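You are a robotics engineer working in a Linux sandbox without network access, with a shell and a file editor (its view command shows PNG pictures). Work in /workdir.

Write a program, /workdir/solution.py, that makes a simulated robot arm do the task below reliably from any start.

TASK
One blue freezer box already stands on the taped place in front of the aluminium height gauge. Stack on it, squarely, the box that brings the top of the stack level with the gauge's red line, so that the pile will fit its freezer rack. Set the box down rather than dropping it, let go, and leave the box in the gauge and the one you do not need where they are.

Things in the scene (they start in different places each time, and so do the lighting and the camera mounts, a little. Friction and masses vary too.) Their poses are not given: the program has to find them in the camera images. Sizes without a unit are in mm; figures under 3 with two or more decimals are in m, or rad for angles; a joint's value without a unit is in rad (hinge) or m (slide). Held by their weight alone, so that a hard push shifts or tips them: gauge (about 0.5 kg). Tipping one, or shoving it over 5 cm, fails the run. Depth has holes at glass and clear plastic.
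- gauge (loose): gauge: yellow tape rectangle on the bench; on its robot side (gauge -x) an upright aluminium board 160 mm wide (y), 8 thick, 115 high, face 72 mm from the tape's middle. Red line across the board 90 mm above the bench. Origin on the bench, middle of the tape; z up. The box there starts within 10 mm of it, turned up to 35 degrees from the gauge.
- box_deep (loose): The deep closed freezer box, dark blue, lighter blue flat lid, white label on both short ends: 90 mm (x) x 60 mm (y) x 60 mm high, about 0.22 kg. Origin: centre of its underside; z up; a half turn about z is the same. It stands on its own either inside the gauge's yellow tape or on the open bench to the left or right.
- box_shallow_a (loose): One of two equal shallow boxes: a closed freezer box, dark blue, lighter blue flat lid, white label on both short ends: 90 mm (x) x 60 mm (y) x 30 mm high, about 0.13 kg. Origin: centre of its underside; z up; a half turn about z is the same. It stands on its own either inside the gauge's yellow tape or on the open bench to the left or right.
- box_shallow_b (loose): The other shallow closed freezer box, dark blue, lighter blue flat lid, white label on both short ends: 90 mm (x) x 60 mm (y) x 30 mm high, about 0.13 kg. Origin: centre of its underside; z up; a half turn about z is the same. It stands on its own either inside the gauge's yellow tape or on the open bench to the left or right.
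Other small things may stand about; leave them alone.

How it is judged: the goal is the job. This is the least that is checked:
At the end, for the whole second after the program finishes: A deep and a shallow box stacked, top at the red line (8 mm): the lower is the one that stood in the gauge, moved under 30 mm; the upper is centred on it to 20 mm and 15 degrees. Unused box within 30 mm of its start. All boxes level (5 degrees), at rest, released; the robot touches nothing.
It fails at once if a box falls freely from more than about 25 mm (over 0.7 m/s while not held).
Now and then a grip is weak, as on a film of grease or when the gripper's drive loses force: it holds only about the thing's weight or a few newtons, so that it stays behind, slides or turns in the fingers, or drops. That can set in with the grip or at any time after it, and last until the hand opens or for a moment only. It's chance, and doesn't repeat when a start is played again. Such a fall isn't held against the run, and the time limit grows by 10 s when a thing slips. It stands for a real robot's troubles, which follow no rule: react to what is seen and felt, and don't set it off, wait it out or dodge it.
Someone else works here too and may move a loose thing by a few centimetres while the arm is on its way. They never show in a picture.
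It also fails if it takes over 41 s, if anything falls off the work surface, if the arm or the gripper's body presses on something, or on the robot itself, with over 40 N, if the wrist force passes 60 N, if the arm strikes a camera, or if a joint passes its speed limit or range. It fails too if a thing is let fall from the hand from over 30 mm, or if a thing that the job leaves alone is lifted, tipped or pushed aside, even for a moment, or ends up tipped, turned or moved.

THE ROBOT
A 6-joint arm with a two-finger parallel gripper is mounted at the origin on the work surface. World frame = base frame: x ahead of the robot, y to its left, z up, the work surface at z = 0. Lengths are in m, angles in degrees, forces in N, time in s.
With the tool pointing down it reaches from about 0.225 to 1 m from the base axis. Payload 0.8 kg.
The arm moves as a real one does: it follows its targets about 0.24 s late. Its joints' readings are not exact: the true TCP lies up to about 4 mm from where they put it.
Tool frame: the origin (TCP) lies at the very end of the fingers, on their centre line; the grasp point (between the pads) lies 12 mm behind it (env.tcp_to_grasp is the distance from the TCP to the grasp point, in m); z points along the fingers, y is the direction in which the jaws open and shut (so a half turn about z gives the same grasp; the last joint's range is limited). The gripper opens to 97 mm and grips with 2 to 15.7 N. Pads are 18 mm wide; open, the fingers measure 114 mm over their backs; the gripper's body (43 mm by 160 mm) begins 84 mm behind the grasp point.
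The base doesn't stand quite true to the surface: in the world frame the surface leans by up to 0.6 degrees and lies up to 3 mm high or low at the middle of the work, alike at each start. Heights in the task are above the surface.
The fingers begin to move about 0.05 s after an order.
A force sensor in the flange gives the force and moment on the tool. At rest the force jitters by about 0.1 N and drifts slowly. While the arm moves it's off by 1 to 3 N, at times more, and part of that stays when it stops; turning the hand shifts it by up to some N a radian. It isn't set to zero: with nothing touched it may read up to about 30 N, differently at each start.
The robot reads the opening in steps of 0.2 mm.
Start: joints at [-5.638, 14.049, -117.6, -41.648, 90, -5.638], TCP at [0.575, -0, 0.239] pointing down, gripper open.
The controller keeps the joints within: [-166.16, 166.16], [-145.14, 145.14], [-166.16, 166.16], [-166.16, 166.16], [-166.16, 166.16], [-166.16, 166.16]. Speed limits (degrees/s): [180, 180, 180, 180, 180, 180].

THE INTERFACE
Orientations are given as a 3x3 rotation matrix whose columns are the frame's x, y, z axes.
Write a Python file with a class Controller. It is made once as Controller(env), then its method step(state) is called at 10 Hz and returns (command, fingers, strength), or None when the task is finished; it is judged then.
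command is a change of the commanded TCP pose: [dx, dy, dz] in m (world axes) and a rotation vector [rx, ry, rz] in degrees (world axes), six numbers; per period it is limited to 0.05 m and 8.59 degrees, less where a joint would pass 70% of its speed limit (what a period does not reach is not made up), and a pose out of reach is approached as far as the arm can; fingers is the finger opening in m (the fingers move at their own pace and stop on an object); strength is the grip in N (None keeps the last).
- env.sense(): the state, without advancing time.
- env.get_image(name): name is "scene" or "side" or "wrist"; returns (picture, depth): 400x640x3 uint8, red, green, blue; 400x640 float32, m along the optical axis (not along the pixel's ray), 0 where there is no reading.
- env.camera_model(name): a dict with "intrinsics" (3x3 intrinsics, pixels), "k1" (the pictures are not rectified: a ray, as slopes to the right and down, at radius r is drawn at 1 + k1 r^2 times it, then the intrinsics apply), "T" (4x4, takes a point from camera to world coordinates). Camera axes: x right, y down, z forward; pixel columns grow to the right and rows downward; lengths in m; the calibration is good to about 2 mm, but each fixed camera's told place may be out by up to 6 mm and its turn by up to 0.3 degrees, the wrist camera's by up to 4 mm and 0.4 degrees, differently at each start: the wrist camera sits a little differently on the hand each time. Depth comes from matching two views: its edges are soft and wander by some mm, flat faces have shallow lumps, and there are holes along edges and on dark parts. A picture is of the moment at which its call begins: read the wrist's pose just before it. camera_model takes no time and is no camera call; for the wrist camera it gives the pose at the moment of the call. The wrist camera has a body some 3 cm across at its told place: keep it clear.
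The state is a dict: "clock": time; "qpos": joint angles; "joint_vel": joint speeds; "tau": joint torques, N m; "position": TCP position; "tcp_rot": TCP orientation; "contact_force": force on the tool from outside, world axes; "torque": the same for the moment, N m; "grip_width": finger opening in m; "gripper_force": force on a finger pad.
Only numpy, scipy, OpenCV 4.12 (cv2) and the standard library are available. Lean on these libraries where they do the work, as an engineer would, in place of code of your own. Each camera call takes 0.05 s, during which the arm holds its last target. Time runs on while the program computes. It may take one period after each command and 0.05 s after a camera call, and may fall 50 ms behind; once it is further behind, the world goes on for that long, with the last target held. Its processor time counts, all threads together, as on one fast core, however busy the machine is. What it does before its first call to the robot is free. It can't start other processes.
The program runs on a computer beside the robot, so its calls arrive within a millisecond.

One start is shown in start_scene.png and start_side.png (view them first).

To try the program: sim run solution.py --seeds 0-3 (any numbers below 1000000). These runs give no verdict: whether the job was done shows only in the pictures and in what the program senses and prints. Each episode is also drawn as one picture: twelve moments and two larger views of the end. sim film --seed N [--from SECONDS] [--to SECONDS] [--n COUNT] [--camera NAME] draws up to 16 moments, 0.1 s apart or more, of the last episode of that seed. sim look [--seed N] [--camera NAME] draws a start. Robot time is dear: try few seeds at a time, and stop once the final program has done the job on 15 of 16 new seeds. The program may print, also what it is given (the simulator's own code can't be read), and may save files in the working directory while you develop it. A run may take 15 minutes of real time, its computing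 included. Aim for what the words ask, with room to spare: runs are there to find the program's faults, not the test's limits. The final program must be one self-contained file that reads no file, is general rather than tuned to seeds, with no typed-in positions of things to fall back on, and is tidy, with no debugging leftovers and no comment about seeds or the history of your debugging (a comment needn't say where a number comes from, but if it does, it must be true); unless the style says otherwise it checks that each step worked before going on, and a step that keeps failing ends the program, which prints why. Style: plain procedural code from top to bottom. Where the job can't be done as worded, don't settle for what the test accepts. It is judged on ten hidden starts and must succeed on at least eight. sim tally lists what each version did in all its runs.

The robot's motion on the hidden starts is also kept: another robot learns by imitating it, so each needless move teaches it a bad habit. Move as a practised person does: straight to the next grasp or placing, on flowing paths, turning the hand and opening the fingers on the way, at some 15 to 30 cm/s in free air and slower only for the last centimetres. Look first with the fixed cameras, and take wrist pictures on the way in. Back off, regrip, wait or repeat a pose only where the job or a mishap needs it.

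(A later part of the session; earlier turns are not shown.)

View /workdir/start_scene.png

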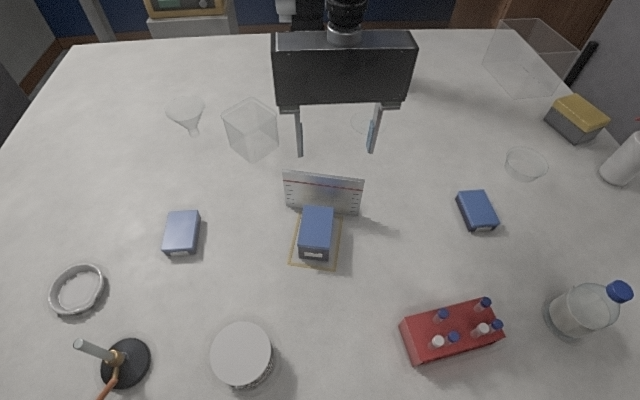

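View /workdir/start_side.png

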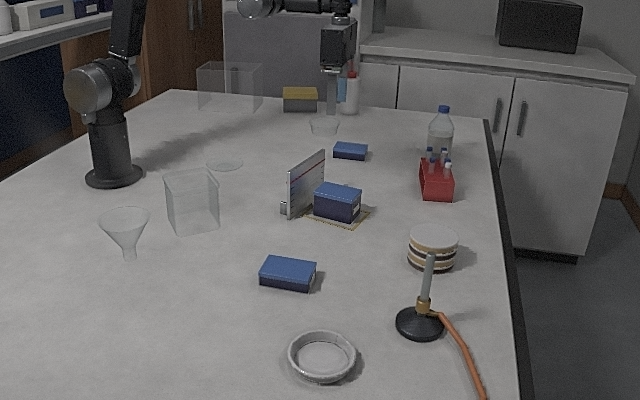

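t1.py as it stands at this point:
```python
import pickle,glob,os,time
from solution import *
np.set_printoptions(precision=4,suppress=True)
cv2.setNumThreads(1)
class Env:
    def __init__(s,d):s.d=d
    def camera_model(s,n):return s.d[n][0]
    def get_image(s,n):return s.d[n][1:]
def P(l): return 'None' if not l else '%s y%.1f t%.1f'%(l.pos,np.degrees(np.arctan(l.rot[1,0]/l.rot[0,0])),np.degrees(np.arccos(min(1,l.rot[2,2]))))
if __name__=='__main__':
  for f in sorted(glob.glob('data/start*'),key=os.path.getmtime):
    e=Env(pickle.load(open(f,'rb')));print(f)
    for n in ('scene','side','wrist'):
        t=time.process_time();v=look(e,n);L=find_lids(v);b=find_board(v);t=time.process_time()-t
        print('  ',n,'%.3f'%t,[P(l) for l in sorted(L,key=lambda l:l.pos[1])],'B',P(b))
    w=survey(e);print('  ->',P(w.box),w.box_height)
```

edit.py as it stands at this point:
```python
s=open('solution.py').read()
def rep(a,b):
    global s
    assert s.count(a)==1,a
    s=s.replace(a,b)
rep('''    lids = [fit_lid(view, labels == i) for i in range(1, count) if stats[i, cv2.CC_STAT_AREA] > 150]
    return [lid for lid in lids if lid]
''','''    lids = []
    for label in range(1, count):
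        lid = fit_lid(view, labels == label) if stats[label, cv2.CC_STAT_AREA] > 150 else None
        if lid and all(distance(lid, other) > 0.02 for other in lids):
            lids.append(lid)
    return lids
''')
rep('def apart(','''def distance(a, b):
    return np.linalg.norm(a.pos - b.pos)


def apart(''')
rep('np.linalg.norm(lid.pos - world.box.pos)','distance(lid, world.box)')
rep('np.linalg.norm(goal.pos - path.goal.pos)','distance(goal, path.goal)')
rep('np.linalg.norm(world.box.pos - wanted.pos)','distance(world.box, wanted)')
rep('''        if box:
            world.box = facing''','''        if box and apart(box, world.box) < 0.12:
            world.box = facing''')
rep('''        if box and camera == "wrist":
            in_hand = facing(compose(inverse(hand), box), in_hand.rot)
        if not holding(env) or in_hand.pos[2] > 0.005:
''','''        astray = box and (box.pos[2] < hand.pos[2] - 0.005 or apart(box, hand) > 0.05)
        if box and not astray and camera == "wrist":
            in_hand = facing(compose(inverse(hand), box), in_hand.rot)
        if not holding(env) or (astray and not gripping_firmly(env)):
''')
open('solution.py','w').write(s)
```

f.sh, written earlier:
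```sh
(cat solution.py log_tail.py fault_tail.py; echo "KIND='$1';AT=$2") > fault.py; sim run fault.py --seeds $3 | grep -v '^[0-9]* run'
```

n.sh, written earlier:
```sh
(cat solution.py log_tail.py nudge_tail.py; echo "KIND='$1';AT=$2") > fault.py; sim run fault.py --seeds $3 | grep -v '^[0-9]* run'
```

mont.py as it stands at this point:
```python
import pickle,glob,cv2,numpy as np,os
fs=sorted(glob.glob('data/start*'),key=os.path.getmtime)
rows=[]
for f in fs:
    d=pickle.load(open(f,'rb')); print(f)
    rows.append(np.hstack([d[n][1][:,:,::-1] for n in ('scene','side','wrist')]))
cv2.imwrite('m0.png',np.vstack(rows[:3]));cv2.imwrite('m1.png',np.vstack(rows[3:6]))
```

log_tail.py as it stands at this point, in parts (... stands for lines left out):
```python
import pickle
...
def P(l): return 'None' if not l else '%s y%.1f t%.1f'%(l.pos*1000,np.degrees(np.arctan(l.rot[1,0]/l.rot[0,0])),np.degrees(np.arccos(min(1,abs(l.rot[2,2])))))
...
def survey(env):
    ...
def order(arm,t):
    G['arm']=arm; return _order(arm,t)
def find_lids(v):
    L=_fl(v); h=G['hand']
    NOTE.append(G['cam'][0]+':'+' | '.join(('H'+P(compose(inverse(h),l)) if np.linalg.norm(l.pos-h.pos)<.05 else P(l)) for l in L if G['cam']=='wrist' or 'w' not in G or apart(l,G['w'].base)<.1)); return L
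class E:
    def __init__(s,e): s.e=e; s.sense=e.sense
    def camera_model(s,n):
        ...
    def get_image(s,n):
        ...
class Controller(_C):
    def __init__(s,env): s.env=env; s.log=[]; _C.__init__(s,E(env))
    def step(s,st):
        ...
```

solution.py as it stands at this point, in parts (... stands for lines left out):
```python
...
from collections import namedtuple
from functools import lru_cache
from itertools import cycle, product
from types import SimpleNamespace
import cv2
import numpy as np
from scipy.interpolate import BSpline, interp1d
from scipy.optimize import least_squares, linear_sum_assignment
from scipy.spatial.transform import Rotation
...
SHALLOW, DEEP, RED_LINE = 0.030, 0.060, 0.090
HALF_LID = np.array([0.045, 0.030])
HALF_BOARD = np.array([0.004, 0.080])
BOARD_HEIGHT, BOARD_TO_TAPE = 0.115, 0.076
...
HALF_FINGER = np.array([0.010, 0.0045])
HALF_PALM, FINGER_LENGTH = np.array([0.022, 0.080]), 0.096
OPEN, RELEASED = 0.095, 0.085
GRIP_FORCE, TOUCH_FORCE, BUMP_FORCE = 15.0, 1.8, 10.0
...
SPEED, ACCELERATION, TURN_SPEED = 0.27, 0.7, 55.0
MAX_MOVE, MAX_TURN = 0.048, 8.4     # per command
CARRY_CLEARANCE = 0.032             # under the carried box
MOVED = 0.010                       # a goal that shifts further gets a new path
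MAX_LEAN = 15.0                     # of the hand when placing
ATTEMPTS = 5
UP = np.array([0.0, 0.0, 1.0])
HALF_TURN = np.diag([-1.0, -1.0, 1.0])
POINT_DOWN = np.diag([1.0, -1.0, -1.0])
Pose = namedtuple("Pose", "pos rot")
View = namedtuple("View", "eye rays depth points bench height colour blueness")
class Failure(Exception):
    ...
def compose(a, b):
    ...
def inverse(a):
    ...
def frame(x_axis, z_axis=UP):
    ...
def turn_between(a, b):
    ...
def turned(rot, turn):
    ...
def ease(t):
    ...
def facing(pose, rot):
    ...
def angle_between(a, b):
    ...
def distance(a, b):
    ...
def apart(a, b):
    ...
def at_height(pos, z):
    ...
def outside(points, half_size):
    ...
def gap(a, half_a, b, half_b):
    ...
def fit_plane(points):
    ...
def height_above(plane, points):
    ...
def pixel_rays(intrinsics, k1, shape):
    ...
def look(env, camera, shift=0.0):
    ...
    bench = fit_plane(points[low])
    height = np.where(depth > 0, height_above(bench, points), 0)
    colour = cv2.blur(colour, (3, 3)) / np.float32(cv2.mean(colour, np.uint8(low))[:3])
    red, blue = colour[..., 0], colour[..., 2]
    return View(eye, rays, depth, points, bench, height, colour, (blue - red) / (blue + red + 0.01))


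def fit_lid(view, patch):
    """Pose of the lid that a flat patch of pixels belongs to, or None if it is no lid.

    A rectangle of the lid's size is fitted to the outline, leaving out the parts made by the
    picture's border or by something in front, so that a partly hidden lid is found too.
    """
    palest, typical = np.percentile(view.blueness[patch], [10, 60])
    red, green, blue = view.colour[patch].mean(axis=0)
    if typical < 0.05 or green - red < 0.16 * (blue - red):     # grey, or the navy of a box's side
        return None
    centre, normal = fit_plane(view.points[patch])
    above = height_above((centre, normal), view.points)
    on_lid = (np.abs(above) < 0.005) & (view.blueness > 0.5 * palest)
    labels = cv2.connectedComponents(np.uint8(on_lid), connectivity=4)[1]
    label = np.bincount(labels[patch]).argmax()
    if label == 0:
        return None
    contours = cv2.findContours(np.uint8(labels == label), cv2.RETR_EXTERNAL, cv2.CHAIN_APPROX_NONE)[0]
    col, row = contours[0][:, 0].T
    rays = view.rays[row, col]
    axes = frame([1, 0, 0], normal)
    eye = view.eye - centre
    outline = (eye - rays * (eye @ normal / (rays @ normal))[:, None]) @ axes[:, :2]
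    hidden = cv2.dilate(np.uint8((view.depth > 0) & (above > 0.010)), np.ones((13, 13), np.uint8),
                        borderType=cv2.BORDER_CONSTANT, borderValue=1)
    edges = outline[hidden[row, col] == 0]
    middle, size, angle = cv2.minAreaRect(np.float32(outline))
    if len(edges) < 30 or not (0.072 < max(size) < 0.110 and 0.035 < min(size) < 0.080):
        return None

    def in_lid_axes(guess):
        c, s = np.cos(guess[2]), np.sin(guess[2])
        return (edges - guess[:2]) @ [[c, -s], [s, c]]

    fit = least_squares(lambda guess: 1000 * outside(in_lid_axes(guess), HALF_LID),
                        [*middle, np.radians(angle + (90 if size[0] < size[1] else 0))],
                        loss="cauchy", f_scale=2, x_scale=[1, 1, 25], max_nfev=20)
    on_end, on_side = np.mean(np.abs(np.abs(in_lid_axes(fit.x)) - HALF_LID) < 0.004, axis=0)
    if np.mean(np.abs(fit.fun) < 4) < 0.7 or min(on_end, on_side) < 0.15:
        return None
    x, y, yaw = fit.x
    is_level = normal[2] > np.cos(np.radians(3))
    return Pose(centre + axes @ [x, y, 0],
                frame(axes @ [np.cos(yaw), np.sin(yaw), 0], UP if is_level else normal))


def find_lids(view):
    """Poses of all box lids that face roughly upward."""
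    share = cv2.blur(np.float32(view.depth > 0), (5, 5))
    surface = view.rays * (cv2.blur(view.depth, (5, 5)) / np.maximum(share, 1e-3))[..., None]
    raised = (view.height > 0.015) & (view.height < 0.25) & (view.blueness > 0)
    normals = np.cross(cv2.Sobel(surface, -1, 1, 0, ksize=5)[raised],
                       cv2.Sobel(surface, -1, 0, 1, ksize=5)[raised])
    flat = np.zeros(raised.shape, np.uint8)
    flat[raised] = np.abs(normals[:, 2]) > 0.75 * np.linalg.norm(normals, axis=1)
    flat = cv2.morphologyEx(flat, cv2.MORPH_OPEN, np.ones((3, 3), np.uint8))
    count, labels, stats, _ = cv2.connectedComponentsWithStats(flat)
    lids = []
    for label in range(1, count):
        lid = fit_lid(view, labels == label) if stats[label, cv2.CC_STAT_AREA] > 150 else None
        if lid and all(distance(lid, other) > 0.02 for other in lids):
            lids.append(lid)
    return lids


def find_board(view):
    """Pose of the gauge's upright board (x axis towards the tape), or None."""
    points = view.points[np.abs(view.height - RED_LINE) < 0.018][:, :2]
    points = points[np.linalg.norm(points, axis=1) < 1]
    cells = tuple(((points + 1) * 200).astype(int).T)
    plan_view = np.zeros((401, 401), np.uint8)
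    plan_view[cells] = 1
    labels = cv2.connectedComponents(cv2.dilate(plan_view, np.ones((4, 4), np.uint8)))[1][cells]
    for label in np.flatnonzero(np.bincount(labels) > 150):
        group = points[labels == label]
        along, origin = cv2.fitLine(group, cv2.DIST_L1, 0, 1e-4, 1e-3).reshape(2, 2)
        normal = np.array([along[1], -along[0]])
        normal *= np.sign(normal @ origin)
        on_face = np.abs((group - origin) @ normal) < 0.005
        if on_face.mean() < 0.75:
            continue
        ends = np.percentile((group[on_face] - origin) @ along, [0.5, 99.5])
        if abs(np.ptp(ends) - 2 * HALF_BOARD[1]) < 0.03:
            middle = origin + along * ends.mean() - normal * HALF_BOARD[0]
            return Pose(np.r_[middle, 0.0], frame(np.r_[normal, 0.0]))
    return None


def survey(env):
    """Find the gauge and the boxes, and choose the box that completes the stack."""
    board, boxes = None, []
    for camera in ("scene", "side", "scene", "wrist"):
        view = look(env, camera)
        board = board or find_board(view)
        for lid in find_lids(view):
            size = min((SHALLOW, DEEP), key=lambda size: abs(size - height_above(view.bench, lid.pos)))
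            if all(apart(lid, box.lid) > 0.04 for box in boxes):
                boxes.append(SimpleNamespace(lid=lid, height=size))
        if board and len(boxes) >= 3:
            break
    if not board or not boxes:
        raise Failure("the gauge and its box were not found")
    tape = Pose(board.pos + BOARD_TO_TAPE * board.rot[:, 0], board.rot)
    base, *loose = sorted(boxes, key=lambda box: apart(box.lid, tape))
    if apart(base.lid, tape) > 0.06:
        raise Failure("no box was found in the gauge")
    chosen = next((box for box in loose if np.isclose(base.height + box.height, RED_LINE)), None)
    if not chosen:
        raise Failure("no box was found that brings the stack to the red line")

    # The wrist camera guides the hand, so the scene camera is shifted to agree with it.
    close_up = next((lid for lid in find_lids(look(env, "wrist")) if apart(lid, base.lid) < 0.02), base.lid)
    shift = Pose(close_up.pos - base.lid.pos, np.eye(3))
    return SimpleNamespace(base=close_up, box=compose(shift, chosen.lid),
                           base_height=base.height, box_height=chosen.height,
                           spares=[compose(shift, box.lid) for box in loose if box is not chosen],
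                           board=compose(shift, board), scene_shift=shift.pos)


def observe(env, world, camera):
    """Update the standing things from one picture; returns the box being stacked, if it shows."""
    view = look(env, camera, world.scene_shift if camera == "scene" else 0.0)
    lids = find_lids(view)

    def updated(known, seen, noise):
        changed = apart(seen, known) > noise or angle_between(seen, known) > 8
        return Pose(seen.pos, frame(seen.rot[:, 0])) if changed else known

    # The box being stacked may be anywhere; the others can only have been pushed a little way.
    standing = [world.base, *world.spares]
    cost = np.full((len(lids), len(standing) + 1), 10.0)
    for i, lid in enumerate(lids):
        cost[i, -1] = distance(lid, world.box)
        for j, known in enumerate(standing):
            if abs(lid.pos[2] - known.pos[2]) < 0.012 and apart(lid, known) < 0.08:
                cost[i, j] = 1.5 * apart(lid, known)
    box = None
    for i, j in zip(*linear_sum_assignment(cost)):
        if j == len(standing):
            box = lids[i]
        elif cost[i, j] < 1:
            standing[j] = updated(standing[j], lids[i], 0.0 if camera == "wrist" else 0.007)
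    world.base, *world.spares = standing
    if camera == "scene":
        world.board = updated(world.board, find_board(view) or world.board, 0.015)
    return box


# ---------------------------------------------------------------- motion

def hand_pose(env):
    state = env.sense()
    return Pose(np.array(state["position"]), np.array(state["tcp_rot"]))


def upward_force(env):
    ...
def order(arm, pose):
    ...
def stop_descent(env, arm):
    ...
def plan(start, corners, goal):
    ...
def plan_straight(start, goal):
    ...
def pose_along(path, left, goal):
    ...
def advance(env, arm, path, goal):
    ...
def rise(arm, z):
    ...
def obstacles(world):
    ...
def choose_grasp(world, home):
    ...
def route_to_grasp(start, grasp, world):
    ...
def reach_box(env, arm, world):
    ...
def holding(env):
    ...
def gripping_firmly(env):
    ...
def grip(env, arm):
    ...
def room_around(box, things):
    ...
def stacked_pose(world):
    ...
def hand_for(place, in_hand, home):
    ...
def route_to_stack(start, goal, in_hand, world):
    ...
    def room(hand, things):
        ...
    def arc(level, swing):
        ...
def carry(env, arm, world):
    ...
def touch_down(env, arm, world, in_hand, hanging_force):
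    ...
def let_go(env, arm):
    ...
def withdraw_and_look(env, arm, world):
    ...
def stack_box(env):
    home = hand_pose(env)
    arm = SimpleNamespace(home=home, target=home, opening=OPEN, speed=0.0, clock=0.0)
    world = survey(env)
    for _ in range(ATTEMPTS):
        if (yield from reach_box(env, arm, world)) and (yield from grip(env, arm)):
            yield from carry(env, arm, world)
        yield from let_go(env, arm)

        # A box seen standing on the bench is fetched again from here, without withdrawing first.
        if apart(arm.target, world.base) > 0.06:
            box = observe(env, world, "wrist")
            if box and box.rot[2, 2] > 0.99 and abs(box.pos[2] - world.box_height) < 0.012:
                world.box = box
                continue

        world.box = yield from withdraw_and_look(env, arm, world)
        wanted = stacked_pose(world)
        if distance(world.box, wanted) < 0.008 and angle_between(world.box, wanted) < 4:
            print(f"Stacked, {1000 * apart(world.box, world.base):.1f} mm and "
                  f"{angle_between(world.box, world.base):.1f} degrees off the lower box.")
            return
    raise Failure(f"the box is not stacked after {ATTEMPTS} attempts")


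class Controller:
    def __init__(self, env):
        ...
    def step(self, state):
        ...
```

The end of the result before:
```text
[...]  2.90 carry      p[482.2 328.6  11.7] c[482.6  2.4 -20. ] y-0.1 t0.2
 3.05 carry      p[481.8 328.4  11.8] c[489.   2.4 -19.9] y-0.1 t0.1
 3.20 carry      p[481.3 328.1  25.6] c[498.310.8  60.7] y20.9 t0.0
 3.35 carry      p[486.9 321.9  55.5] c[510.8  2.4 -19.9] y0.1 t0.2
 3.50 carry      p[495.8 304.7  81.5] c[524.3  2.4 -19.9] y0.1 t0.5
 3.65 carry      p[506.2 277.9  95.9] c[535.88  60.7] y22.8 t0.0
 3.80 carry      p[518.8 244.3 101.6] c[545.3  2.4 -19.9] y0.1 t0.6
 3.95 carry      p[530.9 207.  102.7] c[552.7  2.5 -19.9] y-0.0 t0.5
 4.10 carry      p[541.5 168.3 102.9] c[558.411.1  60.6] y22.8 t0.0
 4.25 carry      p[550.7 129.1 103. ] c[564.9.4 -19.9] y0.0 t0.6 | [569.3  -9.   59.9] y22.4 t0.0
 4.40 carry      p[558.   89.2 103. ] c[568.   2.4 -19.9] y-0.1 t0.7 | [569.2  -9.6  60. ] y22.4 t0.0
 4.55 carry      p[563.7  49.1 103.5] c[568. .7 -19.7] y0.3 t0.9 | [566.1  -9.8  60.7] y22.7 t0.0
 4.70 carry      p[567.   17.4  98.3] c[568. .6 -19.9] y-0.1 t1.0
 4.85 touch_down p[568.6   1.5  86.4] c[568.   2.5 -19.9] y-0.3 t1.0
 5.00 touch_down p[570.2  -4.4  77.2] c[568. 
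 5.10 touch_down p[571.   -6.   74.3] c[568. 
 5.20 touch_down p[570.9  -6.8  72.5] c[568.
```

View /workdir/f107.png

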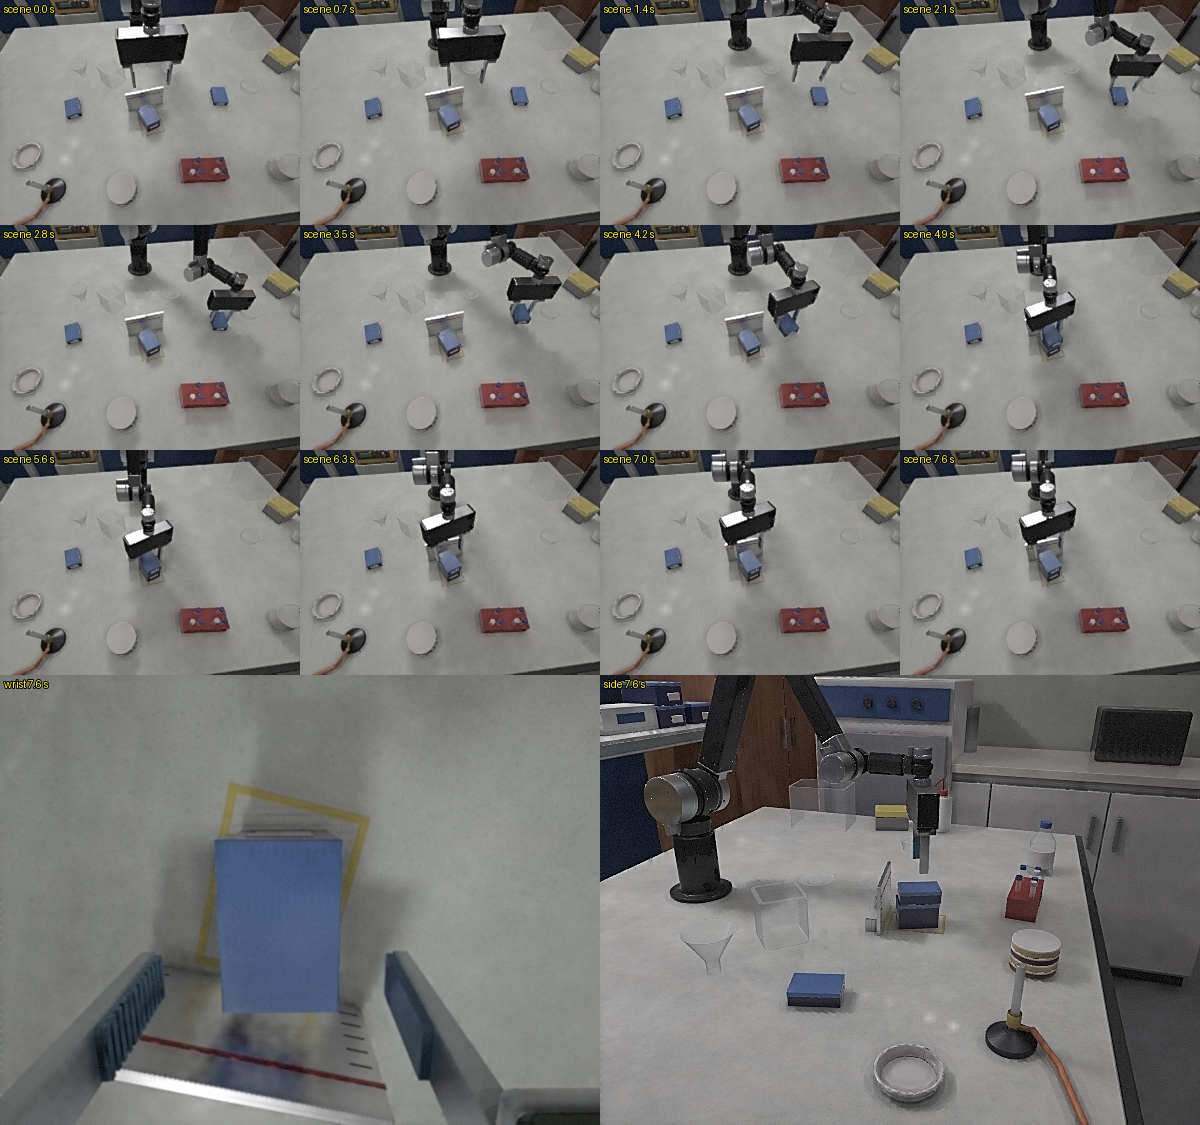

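```bash
cd /workdir; ls pics/*_113.png; cp $(ls -tr pics/film_*_113.png | head -1) f113.png; cat > t3.py <<'E'
from t1 import *
import sys
FR=sum([pickle.load(open(f,'rb')) for f in sorted(glob.glob('data/fr_0.934639_*'))],[])
rng=np.random.default_rng(0);base=Pose(np.array([.511,-.042,.032]),frame([1,.055,0]));T=[]
for t,n,m,c,d in FR:
    R=[];B=[]
    for k in range(12):
        c2=np.clip(c+cv2.GaussianBlur(rng.normal(0,5,c.shape),(0,0),1)*(k>0)+.5,0,255).astype(np.uint8); d2=np.float32(d*(1+(k>0)*cv2.GaussianBlur(rng.normal(0,.008,d.shape),(0,0),2)))
        v=look(Env({n:(m,c2,d2)}),n,np.array([.0076,-.0044,.0033]) if n=='scene' else 0)
        R+=['%.0f/%.0f'%(1000*apart(l,base),angle_between(l,base)) for l in find_lids(v) if apart(l,base)<.06 and l.pos[2]<.05]
        if n=='scene' and k<2: B.append(P(find_board(v)))
        if k==0 and t>3 and t<4.8: T.append(np.hstack([c[:,:,::-1],cv2.applyColorMap(np.uint8(np.clip(v.blueness*700+40,0,255)),cv2.COLORMAP_TURBO)]))
    print('%.2f'%t,n,' '.join(R),B)
cv2.imwrite('m0.png',np.vstack(T[-6:-2]))
E
python3 t3.py
```

View /workdir/f113.png

View /workdir/m0.png

```text
pics/film_43_113.png
pics/film_44_113.png
0.00 scene 1/1 1/1 1/1 1/0 1/0 0/0 1/1 1/0 1/0 2/0 1/0 1/0 ['[ 0.433  -0.0517  0.    ] y3.4 t0.0', '[ 0.433  -0.0517  0.    ] y3.1 t0.0']
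0.05 wrist 1/0 1/0 1/0 1/0 1/0 1/0 1/0 1/0 1/0 1/0 1/0 1/0 []
0.25 wrist 1/0 1/0 1/0 1/0 1/0 1/0 1/0 1/0 1/0 1/0 1/0 1/0 []
0.40 scene 3/2 3/2 3/2 3/2 2/4 3/1 3/2 1/4 3/2 3/2 1/4 2/2 ['[ 0.4327 -0.0505  0.    ] y3.5 t0.0', '[ 0.4326 -0.0506  0.    ] y3.6 t0.0']
0.55 wrist 1/0 1/0 1/0 1/0 1/0 1/0 1/0 1/0 1/0 1/0 1/0 1/0 []
0.70 scene 1/3 1/3 1/4 1/3 1/1 1/3 1/4 1/3 1/3 1/3 1/4 1/3 ['[ 0.4334 -0.0581  0.    ] y3.3 t0.0', '[ 0.4336 -0.0581  0.    ] y3.4 t0.0']
0.85 wrist 1/0 1/0 1/0 1/0 1/0 1/0 1/0 1/0 1/0 1/0 1/0 1/0 []
1.00 wrist 1/0 1/0 2/0 2/0 1/0 1/0 1/0 1/0 1/0 1/0 1/0 1/0 []
1.15 wrist 2/0 2/0 2/0 2/0 2/0 2/0 2/0 2/0 2/0 2/0 2/0 2/0 []
1.30 wrist 2/0 2/0 2/0 2/0 2/0 2/1 2/0 2/0 2/0 2/0 2/0 2/0 []
1.45 wrist 3/0 3/0 2/0 2/0 2/0 2/0 3/0 3/0 2/0 2/0 3/0 3/0 []
1.60 wrist  []
1.75 wrist  []
1.90 wrist  []
2.05 wrist  []
2.20 wrist  []
2.35 wrist  []
2.90 wrist  []
3.05 wrist  []
3.20 scene 3/1 3/1 2/1 2/2 2/2 3/1 3/0 3/1 2/2 3/1 1/1 3/0 ['[-0.4454 -0.3772  0.    ] y-0.0 t0.0', '[-0.4449 -0.3766  0.    ] y-0.9 t0.0']
3.35 wrist  []
3.50 wrist  []
3.65 scene 4/2 4/3 1/0 2/6 3/1 3/1 3/2 4/2 3/4 4/2 3/2 3/3 ['[ 0.4331 -0.0527  0.    ] y3.3 t0.0', '[ 0.433  -0.0528  0.    ] y3.2 t0.0']
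3.80 wrist  []
3.95 wrist 3/0 3/0 3/0 3/0 3/0 3/0 3/0 3/0 3/0 3/0 3/0 3/0 []
4.10 scene 1/3 1/3 0/2 1/2 0/2 0/1 0/2 0/1 1/2 0/0 1/4 0/1 ['None', 'None']
4.25 wrist 0/0 0/0 0/0 0/0 0/0 0/0 0/0 0/0 0/0 0/0 0/0 0/0 []
4.40 wrist  []
4.55 scene  ['None', 'None']
4.70 wrist  []
6.25 wrist  []
```

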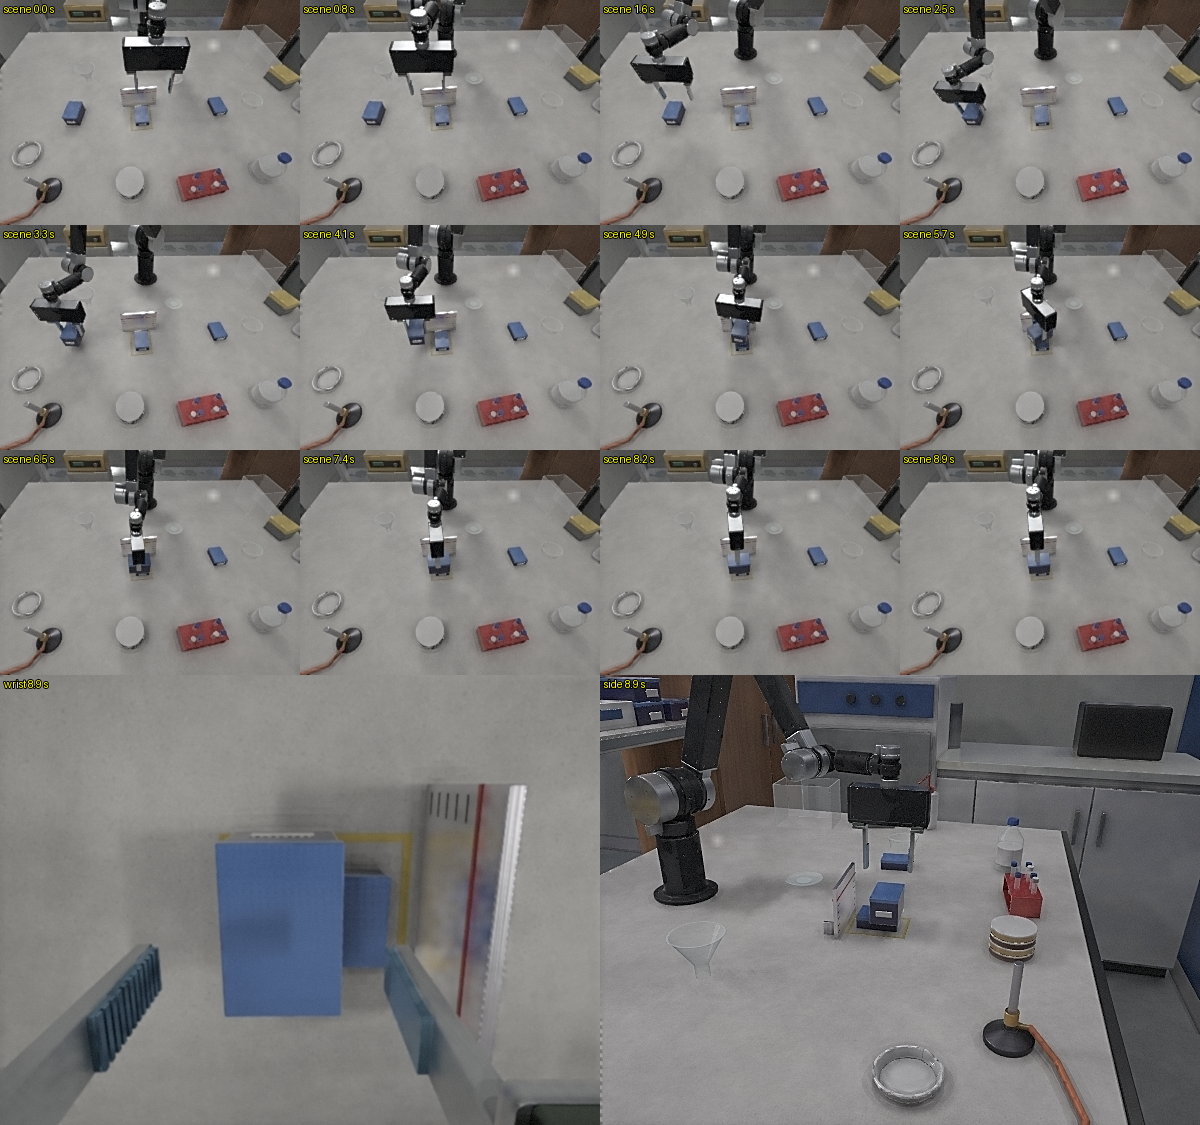

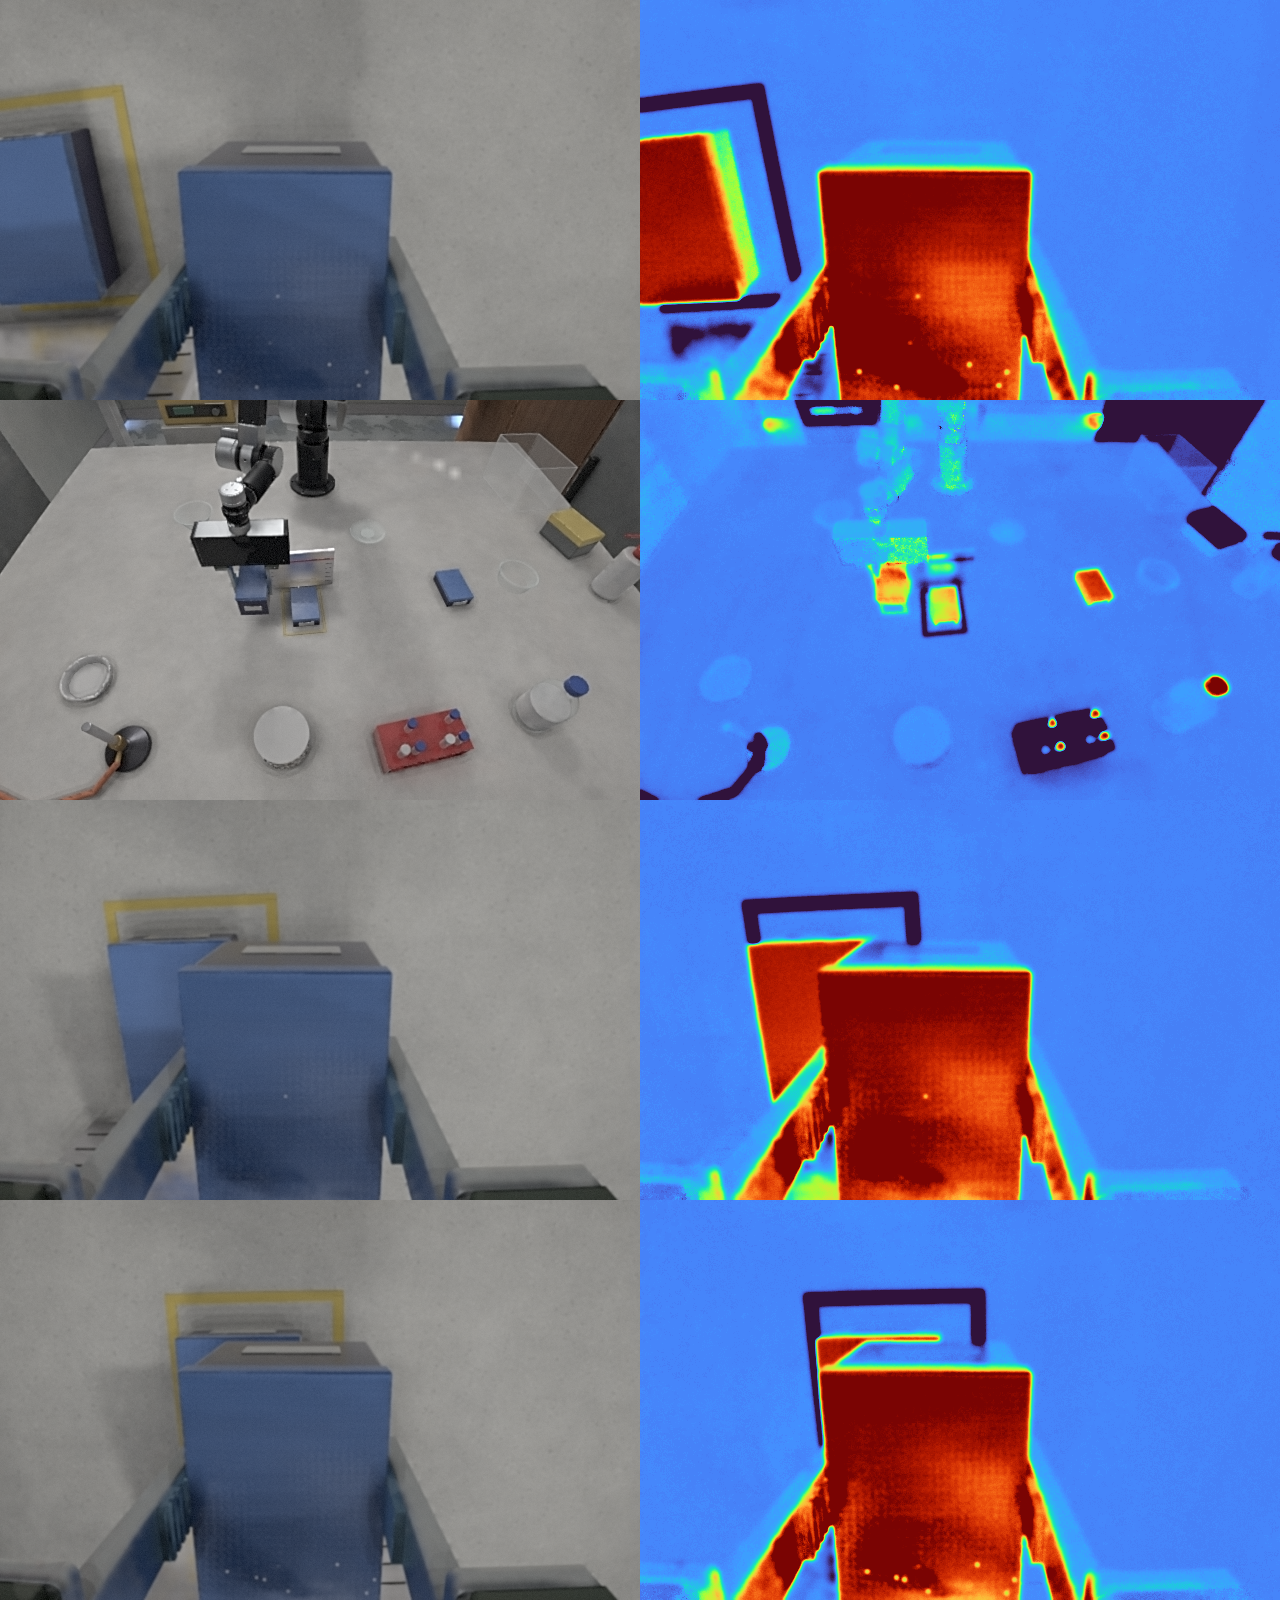

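```bash
cd /workdir; cp solution.py old.py; cat > edit.py <<'E'
s=open('solution.py').read()
def rep(a,b):
    global s
    assert s.count(a)==1,a
    s=s.replace(a,b)
rep('def fit_lid(view, patch):','def fit_lid(view, patch, expected):')
rep('''so that a partly hidden lid is found too.
''','''so that a partly hidden lid is found too. If too
    little shows to tell its length from its width, it must agree with one of the expected lids.
''')
rep('''    def in_lid_axes(guess):''','''    def in_lid_axes(points, guess):''')
rep('return (edges - guess','return (points - guess')
rep('in_lid_axes(guess), HALF','in_lid_axes(edges, guess), HALF')
rep('in_lid_axes(fit.x)','in_lid_axes(edges, fit.x)')
rep('''    return Pose(centre + axes @ [x, y, 0],
                frame(axes @ [np.cos(yaw), np.sin(yaw), 0], UP if is_level else normal))
''','''    lid = Pose(centre + axes @ [x, y, 0],
               frame(axes @ [np.cos(yaw), np.sin(yaw), 0], UP if is_level else normal))
    shows_length = np.ptp(in_lid_axes(outline, fit.x)[:, 0]) > 0.076
    is_expected = any(apart(lid, known) < 0.08 and angle_between(lid, known) < 30 for known in expected)
    return lid if shows_length or is_expected else None
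''')
rep('def find_lids(view):','def find_lids(view, expected=()):')
rep('fit_lid(view, labels == label)','fit_lid(view, labels == label, expected)')
rep('''def find_board(view):
    """Pose of the gauge's upright board (x axis towards the tape), or None."""''','''def tape_middle(board):
    return Pose(board.pos + BOARD_TO_TAPE * board.rot[:, 0], board.rot)


def find_board(view, lids):
    """Pose of the upright board that has one of the boxes in front (x axis towards it), or None."""''')
rep('''        if abs(np.ptp(ends) - 2 * HALF_BOARD[1]) < 0.03:
            middle = origin + along * ends.mean() - normal * HALF_BOARD[0]
            return Pose(np.r_[middle, 0.0], frame(np.r_[normal, 0.0]))
''','''        middle = origin + along * ends.mean() - normal * HALF_BOARD[0]
        board = Pose(np.r_[middle, 0.0], frame(np.r_[normal, 0.0]))
        if (abs(np.ptp(ends) - 2 * HALF_BOARD[1]) < 0.03
                and any(apart(lid, tape_middle(board)) < 0.07 for lid in lids)):
            return board
''')
rep('''        board = board or find_board(view)
''','')
rep('''        if board and len''','''        board = board or find_board(view, [box.lid for box in boxes])
        if board and len''')
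rep('''    if not board or not boxes:''','    if not board:')
rep('''    tape = Pose(board.pos + BOARD_TO_TAPE * board.rot[:, 0], board.rot)
''','')
rep('''apart(box.lid, tape))
    if apart(base.lid, tape) > 0.06:
        raise Failure("no box was found in the gauge")
''','''apart(box.lid, tape_middle(board)))
''')
rep('''    lids = find_lids(view)

    def updated''','''    standing = [world.base, *world.spares]
    lids = find_lids(view, [*standing, world.box])

    def updated''')
rep('''little way.
    standing = [world.base, *world.spares]
''','little way.\n')
rep('find_board(view) or world.board','find_board(view, [world.base]) or world.board')
rep('''# ---------------------------------------------------------------- motion''','''def ledge(env, world):
    """How far the lower box is seen to stick out from under the upper one."""
    view = look(env, "scene", world.scene_shift)
    lower = view.points[(view.blueness > 0.05) & (np.abs(view.height - world.base_height) < 0.008)]
    lower = lower[(lower - world.board.pos) @ world.board.rot[:, 0] > 0.015]
    beyond = outside((lower - world.box.pos) @ world.box.rot[:, :2], HALF_LID)
    beyond = beyond[beyond < 0.04]
    return np.percentile(beyond, 85) if len(beyond) > 20 else 0.0


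# ---------------------------------------------------------------- motion''')
rep('''            print(f"Stacked, {1000''','''            sticking_out = ledge(env, world)
            if sticking_out > 0.012:
                raise Failure(f"the lower box sticks out by {1000 * sticking_out:.0f} mm")
            print(f"Stacked, {1000''')
open('solution.py','w').write(s)
E
python3 edit.py
sed -i 's/def find_lids(v):/def find_lids(v,e=()):/; s/L=_fl(v);/L=_fl(v,e);/' log_tail.py
cat >> log_tail.py <<'E'
_ledge=ledge
def ledge(e,w):
    r=_ledge(e,w); print('ledge %.1f'%(1000*r)); return r
E
cat > t4.py <<'E'
from t1 import *
import old,solution
# hide the gauge lid behind random straight occluders and count bad fits
rng=np.random.default_rng(0);S={'old':[],'new':[]}
for f in glob.glob('data/start*'):
    D=pickle.load(open(f,'rb')); w=survey(Env(D)); m,c,d=D['wrist']; v=look(Env(D),'wrist')
    r0,c0=np.unravel_index(np.linalg.norm(v.points-w.base.pos,axis=-1).argmin(),d.shape); R,C=np.indices(d.shape)
    for k in range(80):
        a=rng.uniform(0,6.28); M=(R-r0)*np.cos(a)+(C-c0)*np.sin(a)>rng.uniform(-25,25); M&=np.hypot(R-r0,C-c0)<110
        c2=c.copy();d2=d.copy();c2[M]=60;d2[M]=.1
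        v=look(Env({'w':(m,c2,d2)}),'w')
        for n,L in (('old',old.find_lids(v)),('new',find_lids(v,[w.base]))):
            S[n]+=[(apart(l,w.base)*1000,angle_between(l,w.base)) for l in L if apart(l,w.base)<.1]
for n,a in S.items(): a=np.array(a);print(n,len(a),'bad',((a[:,0]>5)|(a[:,1]>5)).sum(),a.max(0))
E
python3 t4.py; cat solution.py log_tail.py > dev.py; sim run dev.py --seeds 105 | tee o.txt; for t in $(grep tag o.txt | awk '{print $2}'); do  grep -E 'carry|touch' data/log_$t.txt | sed 's/F\[.*g1/ /'; done
```

```text
old 230 bad 5 [21.7423 89.9953]
new 225 bad 0 [1.3767 1.9271]
seed 105: ran (8.05 s)
  peaks (forces smoothed over 0.04 s; joint_speed as a share of its limit): {'wrist_N': 6.38, 'joint_speed': 0.17}; upsets: ['box_shallow_a was moved 29 mm at 4.1 s']
  printed:
    base [565.   48.   35.9] y6.9 t0.0 box [ 485.8 -331.9   63.8] y-0.2 t0.0 board [487.6  51.2  -1.1] y0.5 t0.0 gap 25.3
    ledge -0.2
    Stacked, 0.9 mm and 0.0 degrees off the lower box.
    tag 0.909764
seed 105 drawn, picture: /workdir/pics/film_46_105.png
1 run
 2.75 carry      p[ 485.2 -334.5   27.6] c[ 484.3 -334.1   32.5]  5.0 
 2.85 carry      p[ 485.2 -334.5   27.6] c[ 487.7 -327.5   57.4]  5.0 w:H[ -0.6   5.1 -33.6] y-0.2 t0.3
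 3.00 carry      p[ 484.8 -334.3   27.6] c[ 497.1 -309.4   77.6]  5.0 w:H[ -0.6   5.1 -33.6] y-0.3 t0.2
 3.15 carry      p[ 483.6 -332.    39.5] c[ 511.7 -281.2   89.6]  5.0 s:[565.5  47.5  35.7] y6.4 t0.0
 3.30 carry      p[ 491.2 -321.7   62.4] c[ 530.3 -244.9   95.1]  5.0 w:H[ -1.1   5.  -29.4] y-0.4 t0.1
 3.45 carry      p[ 504.1 -300.    80.3] c[ 548.  -207.6   95.9]  5.0 w:H[ -1.1   5.  -29.4] y-0.5 t0.2
 3.60 carry      p[ 519.7 -269.4   90.3] c[ 561.8 -168.7   96.7]  5.0 s:[564.9  47.2  35.6] y7.0 t0.0
 3.75 carry      p[ 535.6 -233.7   94.1] c[ 570.9 -128.5   97.4]  5.0 w:H[ -1.1   5.  -29.4] y-0.3 t0.1
 3.90 carry      p[ 549.9 -195.8   95.1] c[575.  -87.5  98. ]  5.0 w:H[ -1.1   5.  -29.4] y-0.5 t0.1
 4.05 carry      p[ 562.1 -156.9   96.2] c[573.8 -46.7  98.4]  5.0 s:[565.2  47.4  36. ] y6.5 t0.0
 4.20 carry      p[ 572.  -117.4   98.4] c[569.6  -6.3  97.8]  5.0 w:H[ -1.1   5.  -29.4] y-0.4 t0.2
 4.35 carry      p[574.1 -76.4  98.5] c[578.9  33.1  96.5]  5.0 w:[587.   64.4  34.9] y6.8 t0.0 | H[ -1.1   5.  -29.4] y-0.3 t0.1
 4.50 carry      p[572.7 -35.7  98.4] c[586.9  67.   89.5]  5.0 s:[588.   66.7  36. ] y7.1 t0.0
 4.65 carry      p[573.3   4.1  98.3] c[587.9  71.9  77.8]  5.0 w:[587.4  66.8  34.7] y7.3 t0.0 | H[ -1.1   4.9 -29.4] y-0.5 t0.1
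 4.80 carry      p[579.2  40.2  97.2] c[588.4  72.5  68.3]  5.0 w:[587.9  67.5  34.9] y7.5 t0.0 | H[ -1.    4.9 -29.4] y-0.4 t0.2
 4.95 carry      p[583.5  61.1  88.2] c[588.4  72.5  65.5]  5.0 s:H[ -2.9   5.9 -31.7] y-1.8 t0.1
 5.10 touch_down p[586.5  68.7  76.7] c[588.4  72.5  64.8]  5.0 w:H[ -1.1   5.  -29.4] y-0.5 t0.2
 5.25 touch_down p[587.6  71.   69.5] c[588.4  72.5  64.1]  5.0 
 5.35 touch_down p[588.2  71.5  67.5] c[588.4  72.5  63.4]  5.0 
 5.45 touch_down p[588.7  71.9  66.4] c[588.4  72.5  62.7]  5.0 
 5.55 touch_down p[588.9  72.1  65.5] c[588.4  72.5  62. ]  5.0
```

```bash
cd /workdir; cat > t5.py <<'E'
from t1 import *
FR=sum([pickle.load(open(f,'rb')) for f in sorted(glob.glob('data/fr_0.909764_*'))],[])
w=survey(Env({f[1]:f[2:] for f in FR[:2]})); e=Env({f[1]:f[2:] for f in FR})
b=max(find_lids(look(e,'wrist')),key=lambda l:l.pos[2])
for d,a in (([0,0,0],0),([-.02,0,0],0),([0,.025,0],0),([0,0,0],90)):
    w.box=Pose(b.pos+d,turned(b.rot,[0,0,a])); print(d,a,round(1000*ledge(e,w),1))
E
python3 t5.py; awk 'length>110' solution.py; sim run solution.py --seeds 200-215 | grep -v drawn; python3 - <<'E'
import cv2,glob,numpy as np
T=[]
for s in range(200,216):
    im=cv2.imread(glob.glob(f'pics/film_*_{s}.png')[0])
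    t=np.hstack([im[40:225,30:280],im[490:675,930:1180],cv2.resize(im[820:960,850:1010],(212,185)),cv2.resize(im[780:1060,150:420],(178,185))])
    cv2.putText(t,str(s),(4,20),0,.7,(0,0,255),2);T.append(t)
cv2.imwrite('m0.png',np.hstack([np.vstack(T[:8]),np.vstack(T[8:])]))
E
sim tally | tail -2
```

View /workdir/m0.png

```text
[0, 0, 0] 0 -0.2
[-0.02, 0, 0] 0 17.6
[0, 0.025, 0] 0 23.4
[0, 0, 0] 90 12.2
seed 200: ran (7.42 s, 0.07 s of it while the program computed)
  peaks (forces smoothed over 0.04 s; joint_speed as a share of its limit): {'wrist_N': 8.75, 'joint_speed': 0.26}
  printed:
    Stacked, 0.6 mm and 0.2 degrees off the lower box.
seed 201: ran (7.72 s, 0.07 s of it while the program computed)
  peaks (forces smoothed over 0.04 s; joint_speed as a share of its limit): {'wrist_N': 3.36, 'joint_speed': 0.23}
  printed:
    Stacked, 0.7 mm and 0.1 degrees off the lower box.
seed 202: ran (9.96 s, 0.06 s of it while the program computed)
  peaks (forces smoothed over 0.04 s; joint_speed as a share of its limit): {'wrist_N': 3.2, 'joint_speed': 0.17}
  printed:
    The grip is weak; setting the box down to grip it again.
    Stacked, 1.7 mm and 0.3 degrees off the lower box.
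seed 203: ran (7.36 s, 0.06 s of it while the program computed)
  peaks (forces smoothed over 0.04 s; joint_speed as a share of its limit): {'wrist_N': 3.42, 'joint_speed': 0.17}; upsets: ['box_shallow_a was moved 23 mm at 3.6 s']
  printed:
    Stacked, 1.3 mm and 0.4 degrees off the lower box.
seed 204: ran (7.66 s, 0.06 s of it while the program computed)
  peaks (forces smoothed over 0.04 s; joint_speed as a share of its limit): {'wrist_N': 7.74, 'joint_speed': 0.19}
  printed:
    Stacked, 0.7 mm and 0.2 degrees off the lower box.
seed 205: ran (7.56 s, 0.06 s of it while the program computed)
  peaks (forces smoothed over 0.04 s; joint_speed as a share of its limit): {'wrist_N': 2.22, 'joint_speed': 0.33}; upsets: ['box_shallow_a was moved 21 mm at 1.2 s']
  printed:
    The box was moved; following it.
    Stacked, 0.4 mm and 0.1 degrees off the lower box.
seed 206: ran (7.6 s)
  peaks (forces smoothed over 0.04 s; joint_speed as a share of its limit): {'wrist_N': 5.1, 'joint_speed': 0.17}
  printed:
    Stacked, 0.8 mm and 0.2 degrees off the lower box.
seed 207: ran (7.65 s, 0.05 s of it while the program computed)
  peaks (forces smoothed over 0.04 s; joint_speed as a share of its limit): {'wrist_N': 3.45, 'joint_speed': 0.19}; upsets: ['box_shallow_a was moved 16 mm at 1.0 s']
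  printed:
    The box was moved; following it.
    Stacked, 0.9 mm and 0.1 degrees off the lower box.
seed 208: ran (7.85 s, 0.05 s of it while the program computed)
  peaks (forces smoothed over 0.04 s; joint_speed as a share of its limit): {'wrist_N': 6.72, 'joint_speed': 0.25}
  printed:
    Stacked, 1.1 mm and 0.1 degrees off the lower box.
seed 209: ran (7.35 s)
  peaks (forces smoothed over 0.04 s; joint_speed as a share of its limit): {'wrist_N': 7.07, 'joint_speed': 0.17}
  printed:
    Stacked, 0.7 mm and 0.1 degrees off the lower box.
seed 210: ran (7.52 s, 0.07 s of it while the program computed)
  peaks (forces smoothed over 0.04 s; joint_speed as a share of its limit): {'wrist_N': 4.48, 'joint_speed': 0.28}
  printed:
    Stacked, 1.0 mm and 0.3 degrees off the lower box.
seed 211: ran (7.68 s, 0.08 s of it while the program computed)
  peaks (forces smoothed over 0.04 s; joint_speed as a share of its limit): {'wrist_N': 7.53, 'joint_speed': 0.16}; upsets: ['box_shallow_a was moved 22 mm at 1.3 s']
  printed:
    The box was moved; following it.
    Stacked, 0.6 mm and 0.0 degrees off the lower box.
seed 212: ran (7.71 s, 0.06 s of it while the program computed)
  peaks (forces smoothed over 0.04 s; joint_speed as a share of its limit): {'wrist_N': 4.77, 'joint_speed': 0.17}
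  printed:
    Stacked, 0.2 mm and 0.3 degrees off the lower box.
seed 213: ran (11.76 s, 0.06 s of it while the program computed)
  peaks (forces smoothed over 0.04 s; joint_speed as a share of its limit): {'wrist_N': 5.48, 'joint_speed': 0.16}
  printed:
    The grip is weak; setting the box down to grip it again.
    Stacked, 0.7 mm and 0.1 degrees off the lower box.
seed 214: ran (7.7 s, 0.05 s of it while the program computed)
  peaks (forces smoothed over 0.04 s; joint_speed as a share of its limit): {'wrist_N': 4.16, 'joint_speed': 0.14}; upsets: ['box_shallow_a was moved 24 mm at 1.1 s']
  printed:
    The box was moved; following it.
    Stacked, 0.6 mm and 0.0 degrees off the lower box.
seed 215: ran (7.6 s)
  peaks (forces smoothed over 0.04 s; joint_speed as a share of its limit): {'wrist_N': 8.16, 'joint_speed': 0.26}
  printed:
    Stacked, 0.2 mm and 0.1 degrees off the lower box.
16 run
version 14, dev.py: 1 runs, on seeds 105; peak wrist force 6 N, highest fall 0 mm, largest shift of a thing to be left alone 0 mm
version 15, solution.py as it stands: 16 runs, on seeds 200-215; peak wrist force 9 N, highest fall 0 mm, largest shift of a thing to be left alone 0 mm
```

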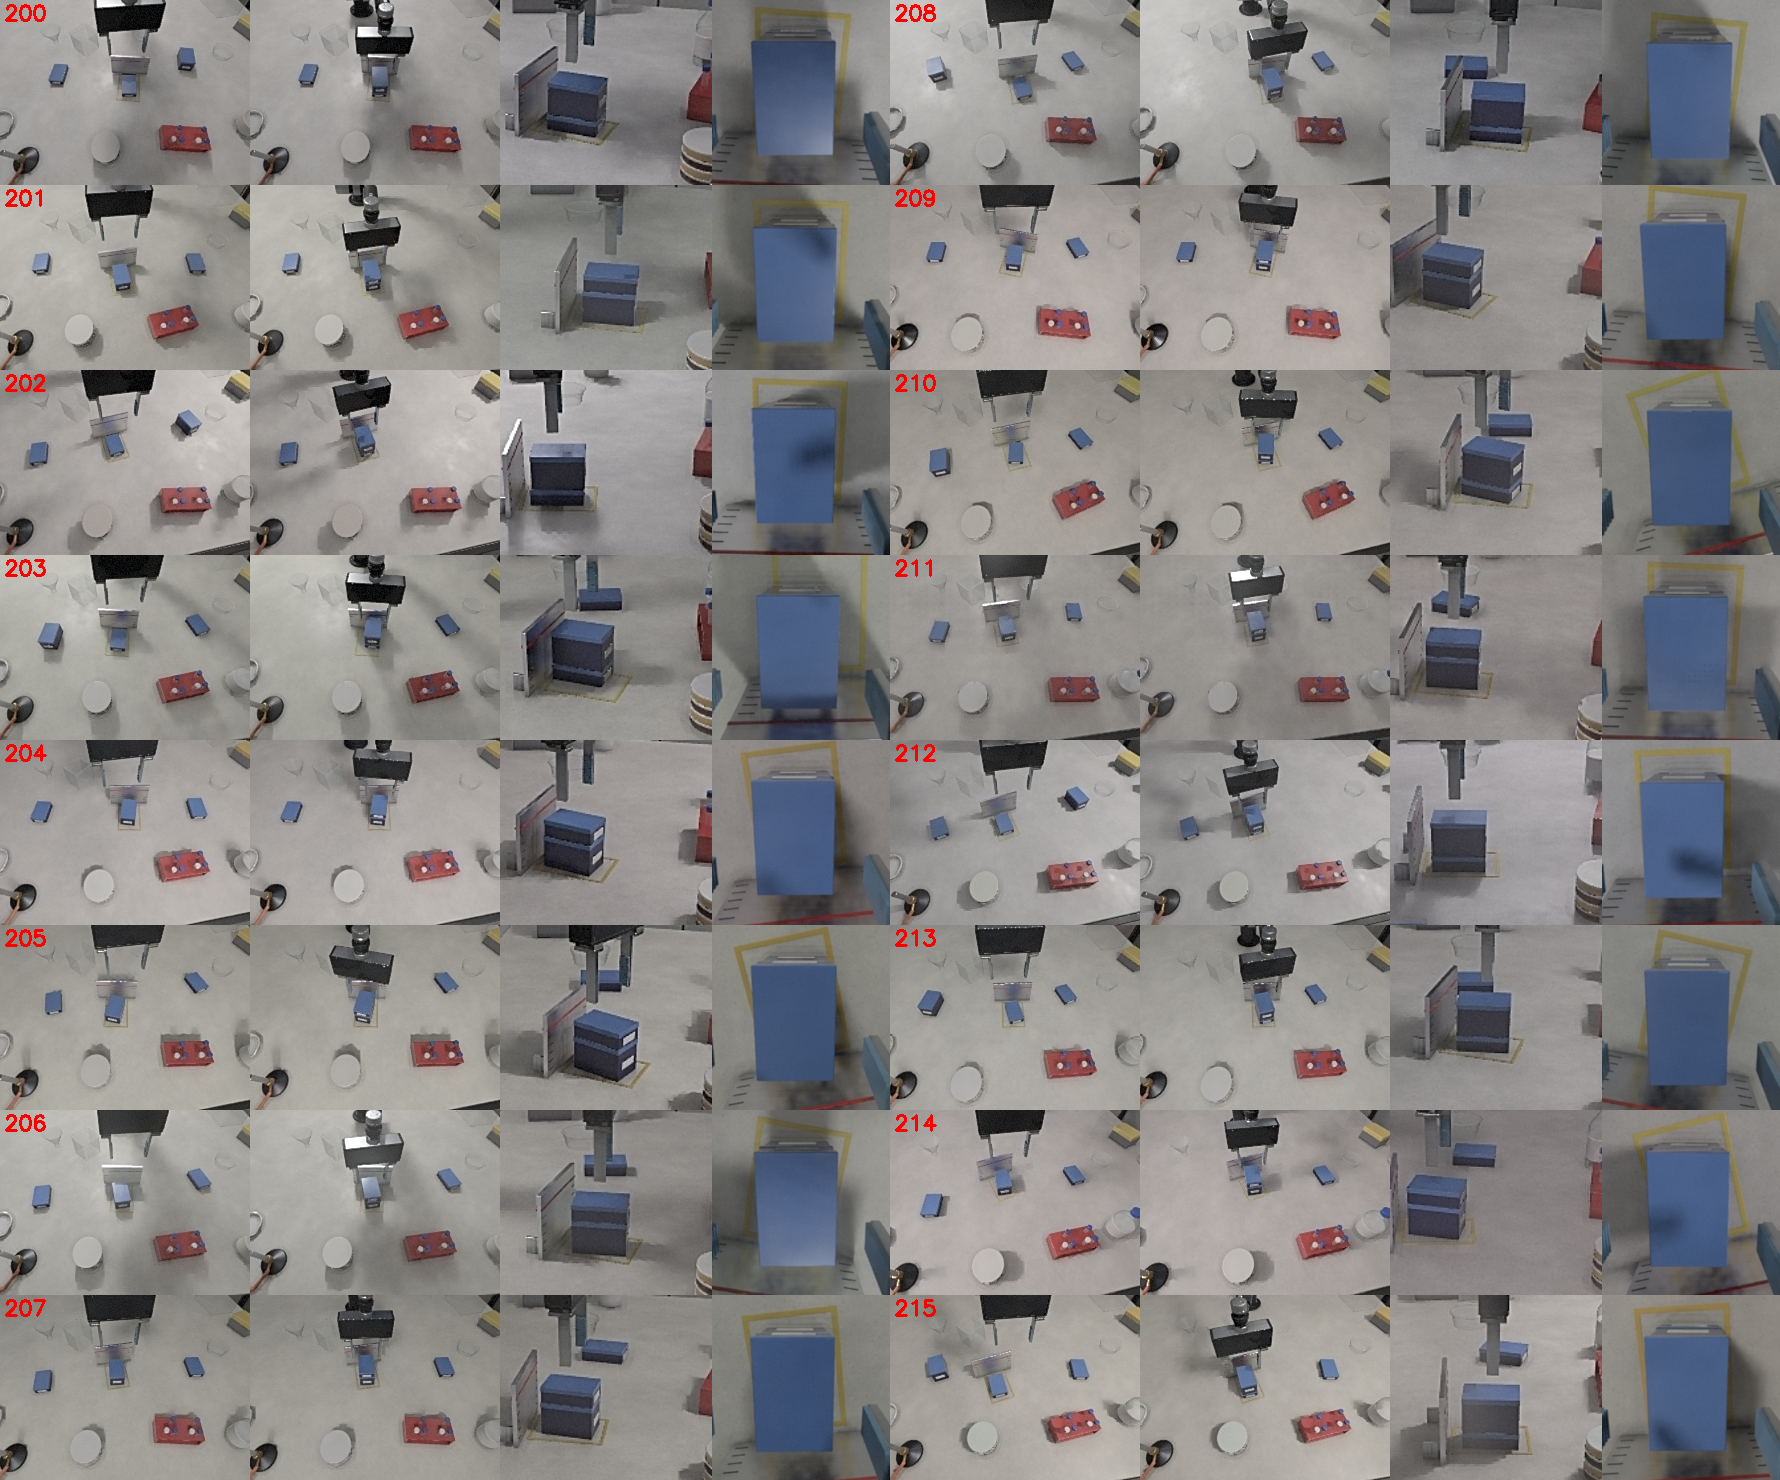

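```bash
cd /workdir; rm -rf data __pycache__ grab.py mont.py an.py vis.py t[1-5].py edit.py old.py dev.py fault.py *_tail.py f.sh n.sh o.txt m0.png m1.png f107.png f113.png; ls; grep -niE 'seed|debug|open\(|pickle' solution.py
```

```text
pics
solution.py
start_scene.png
start_side.png
```

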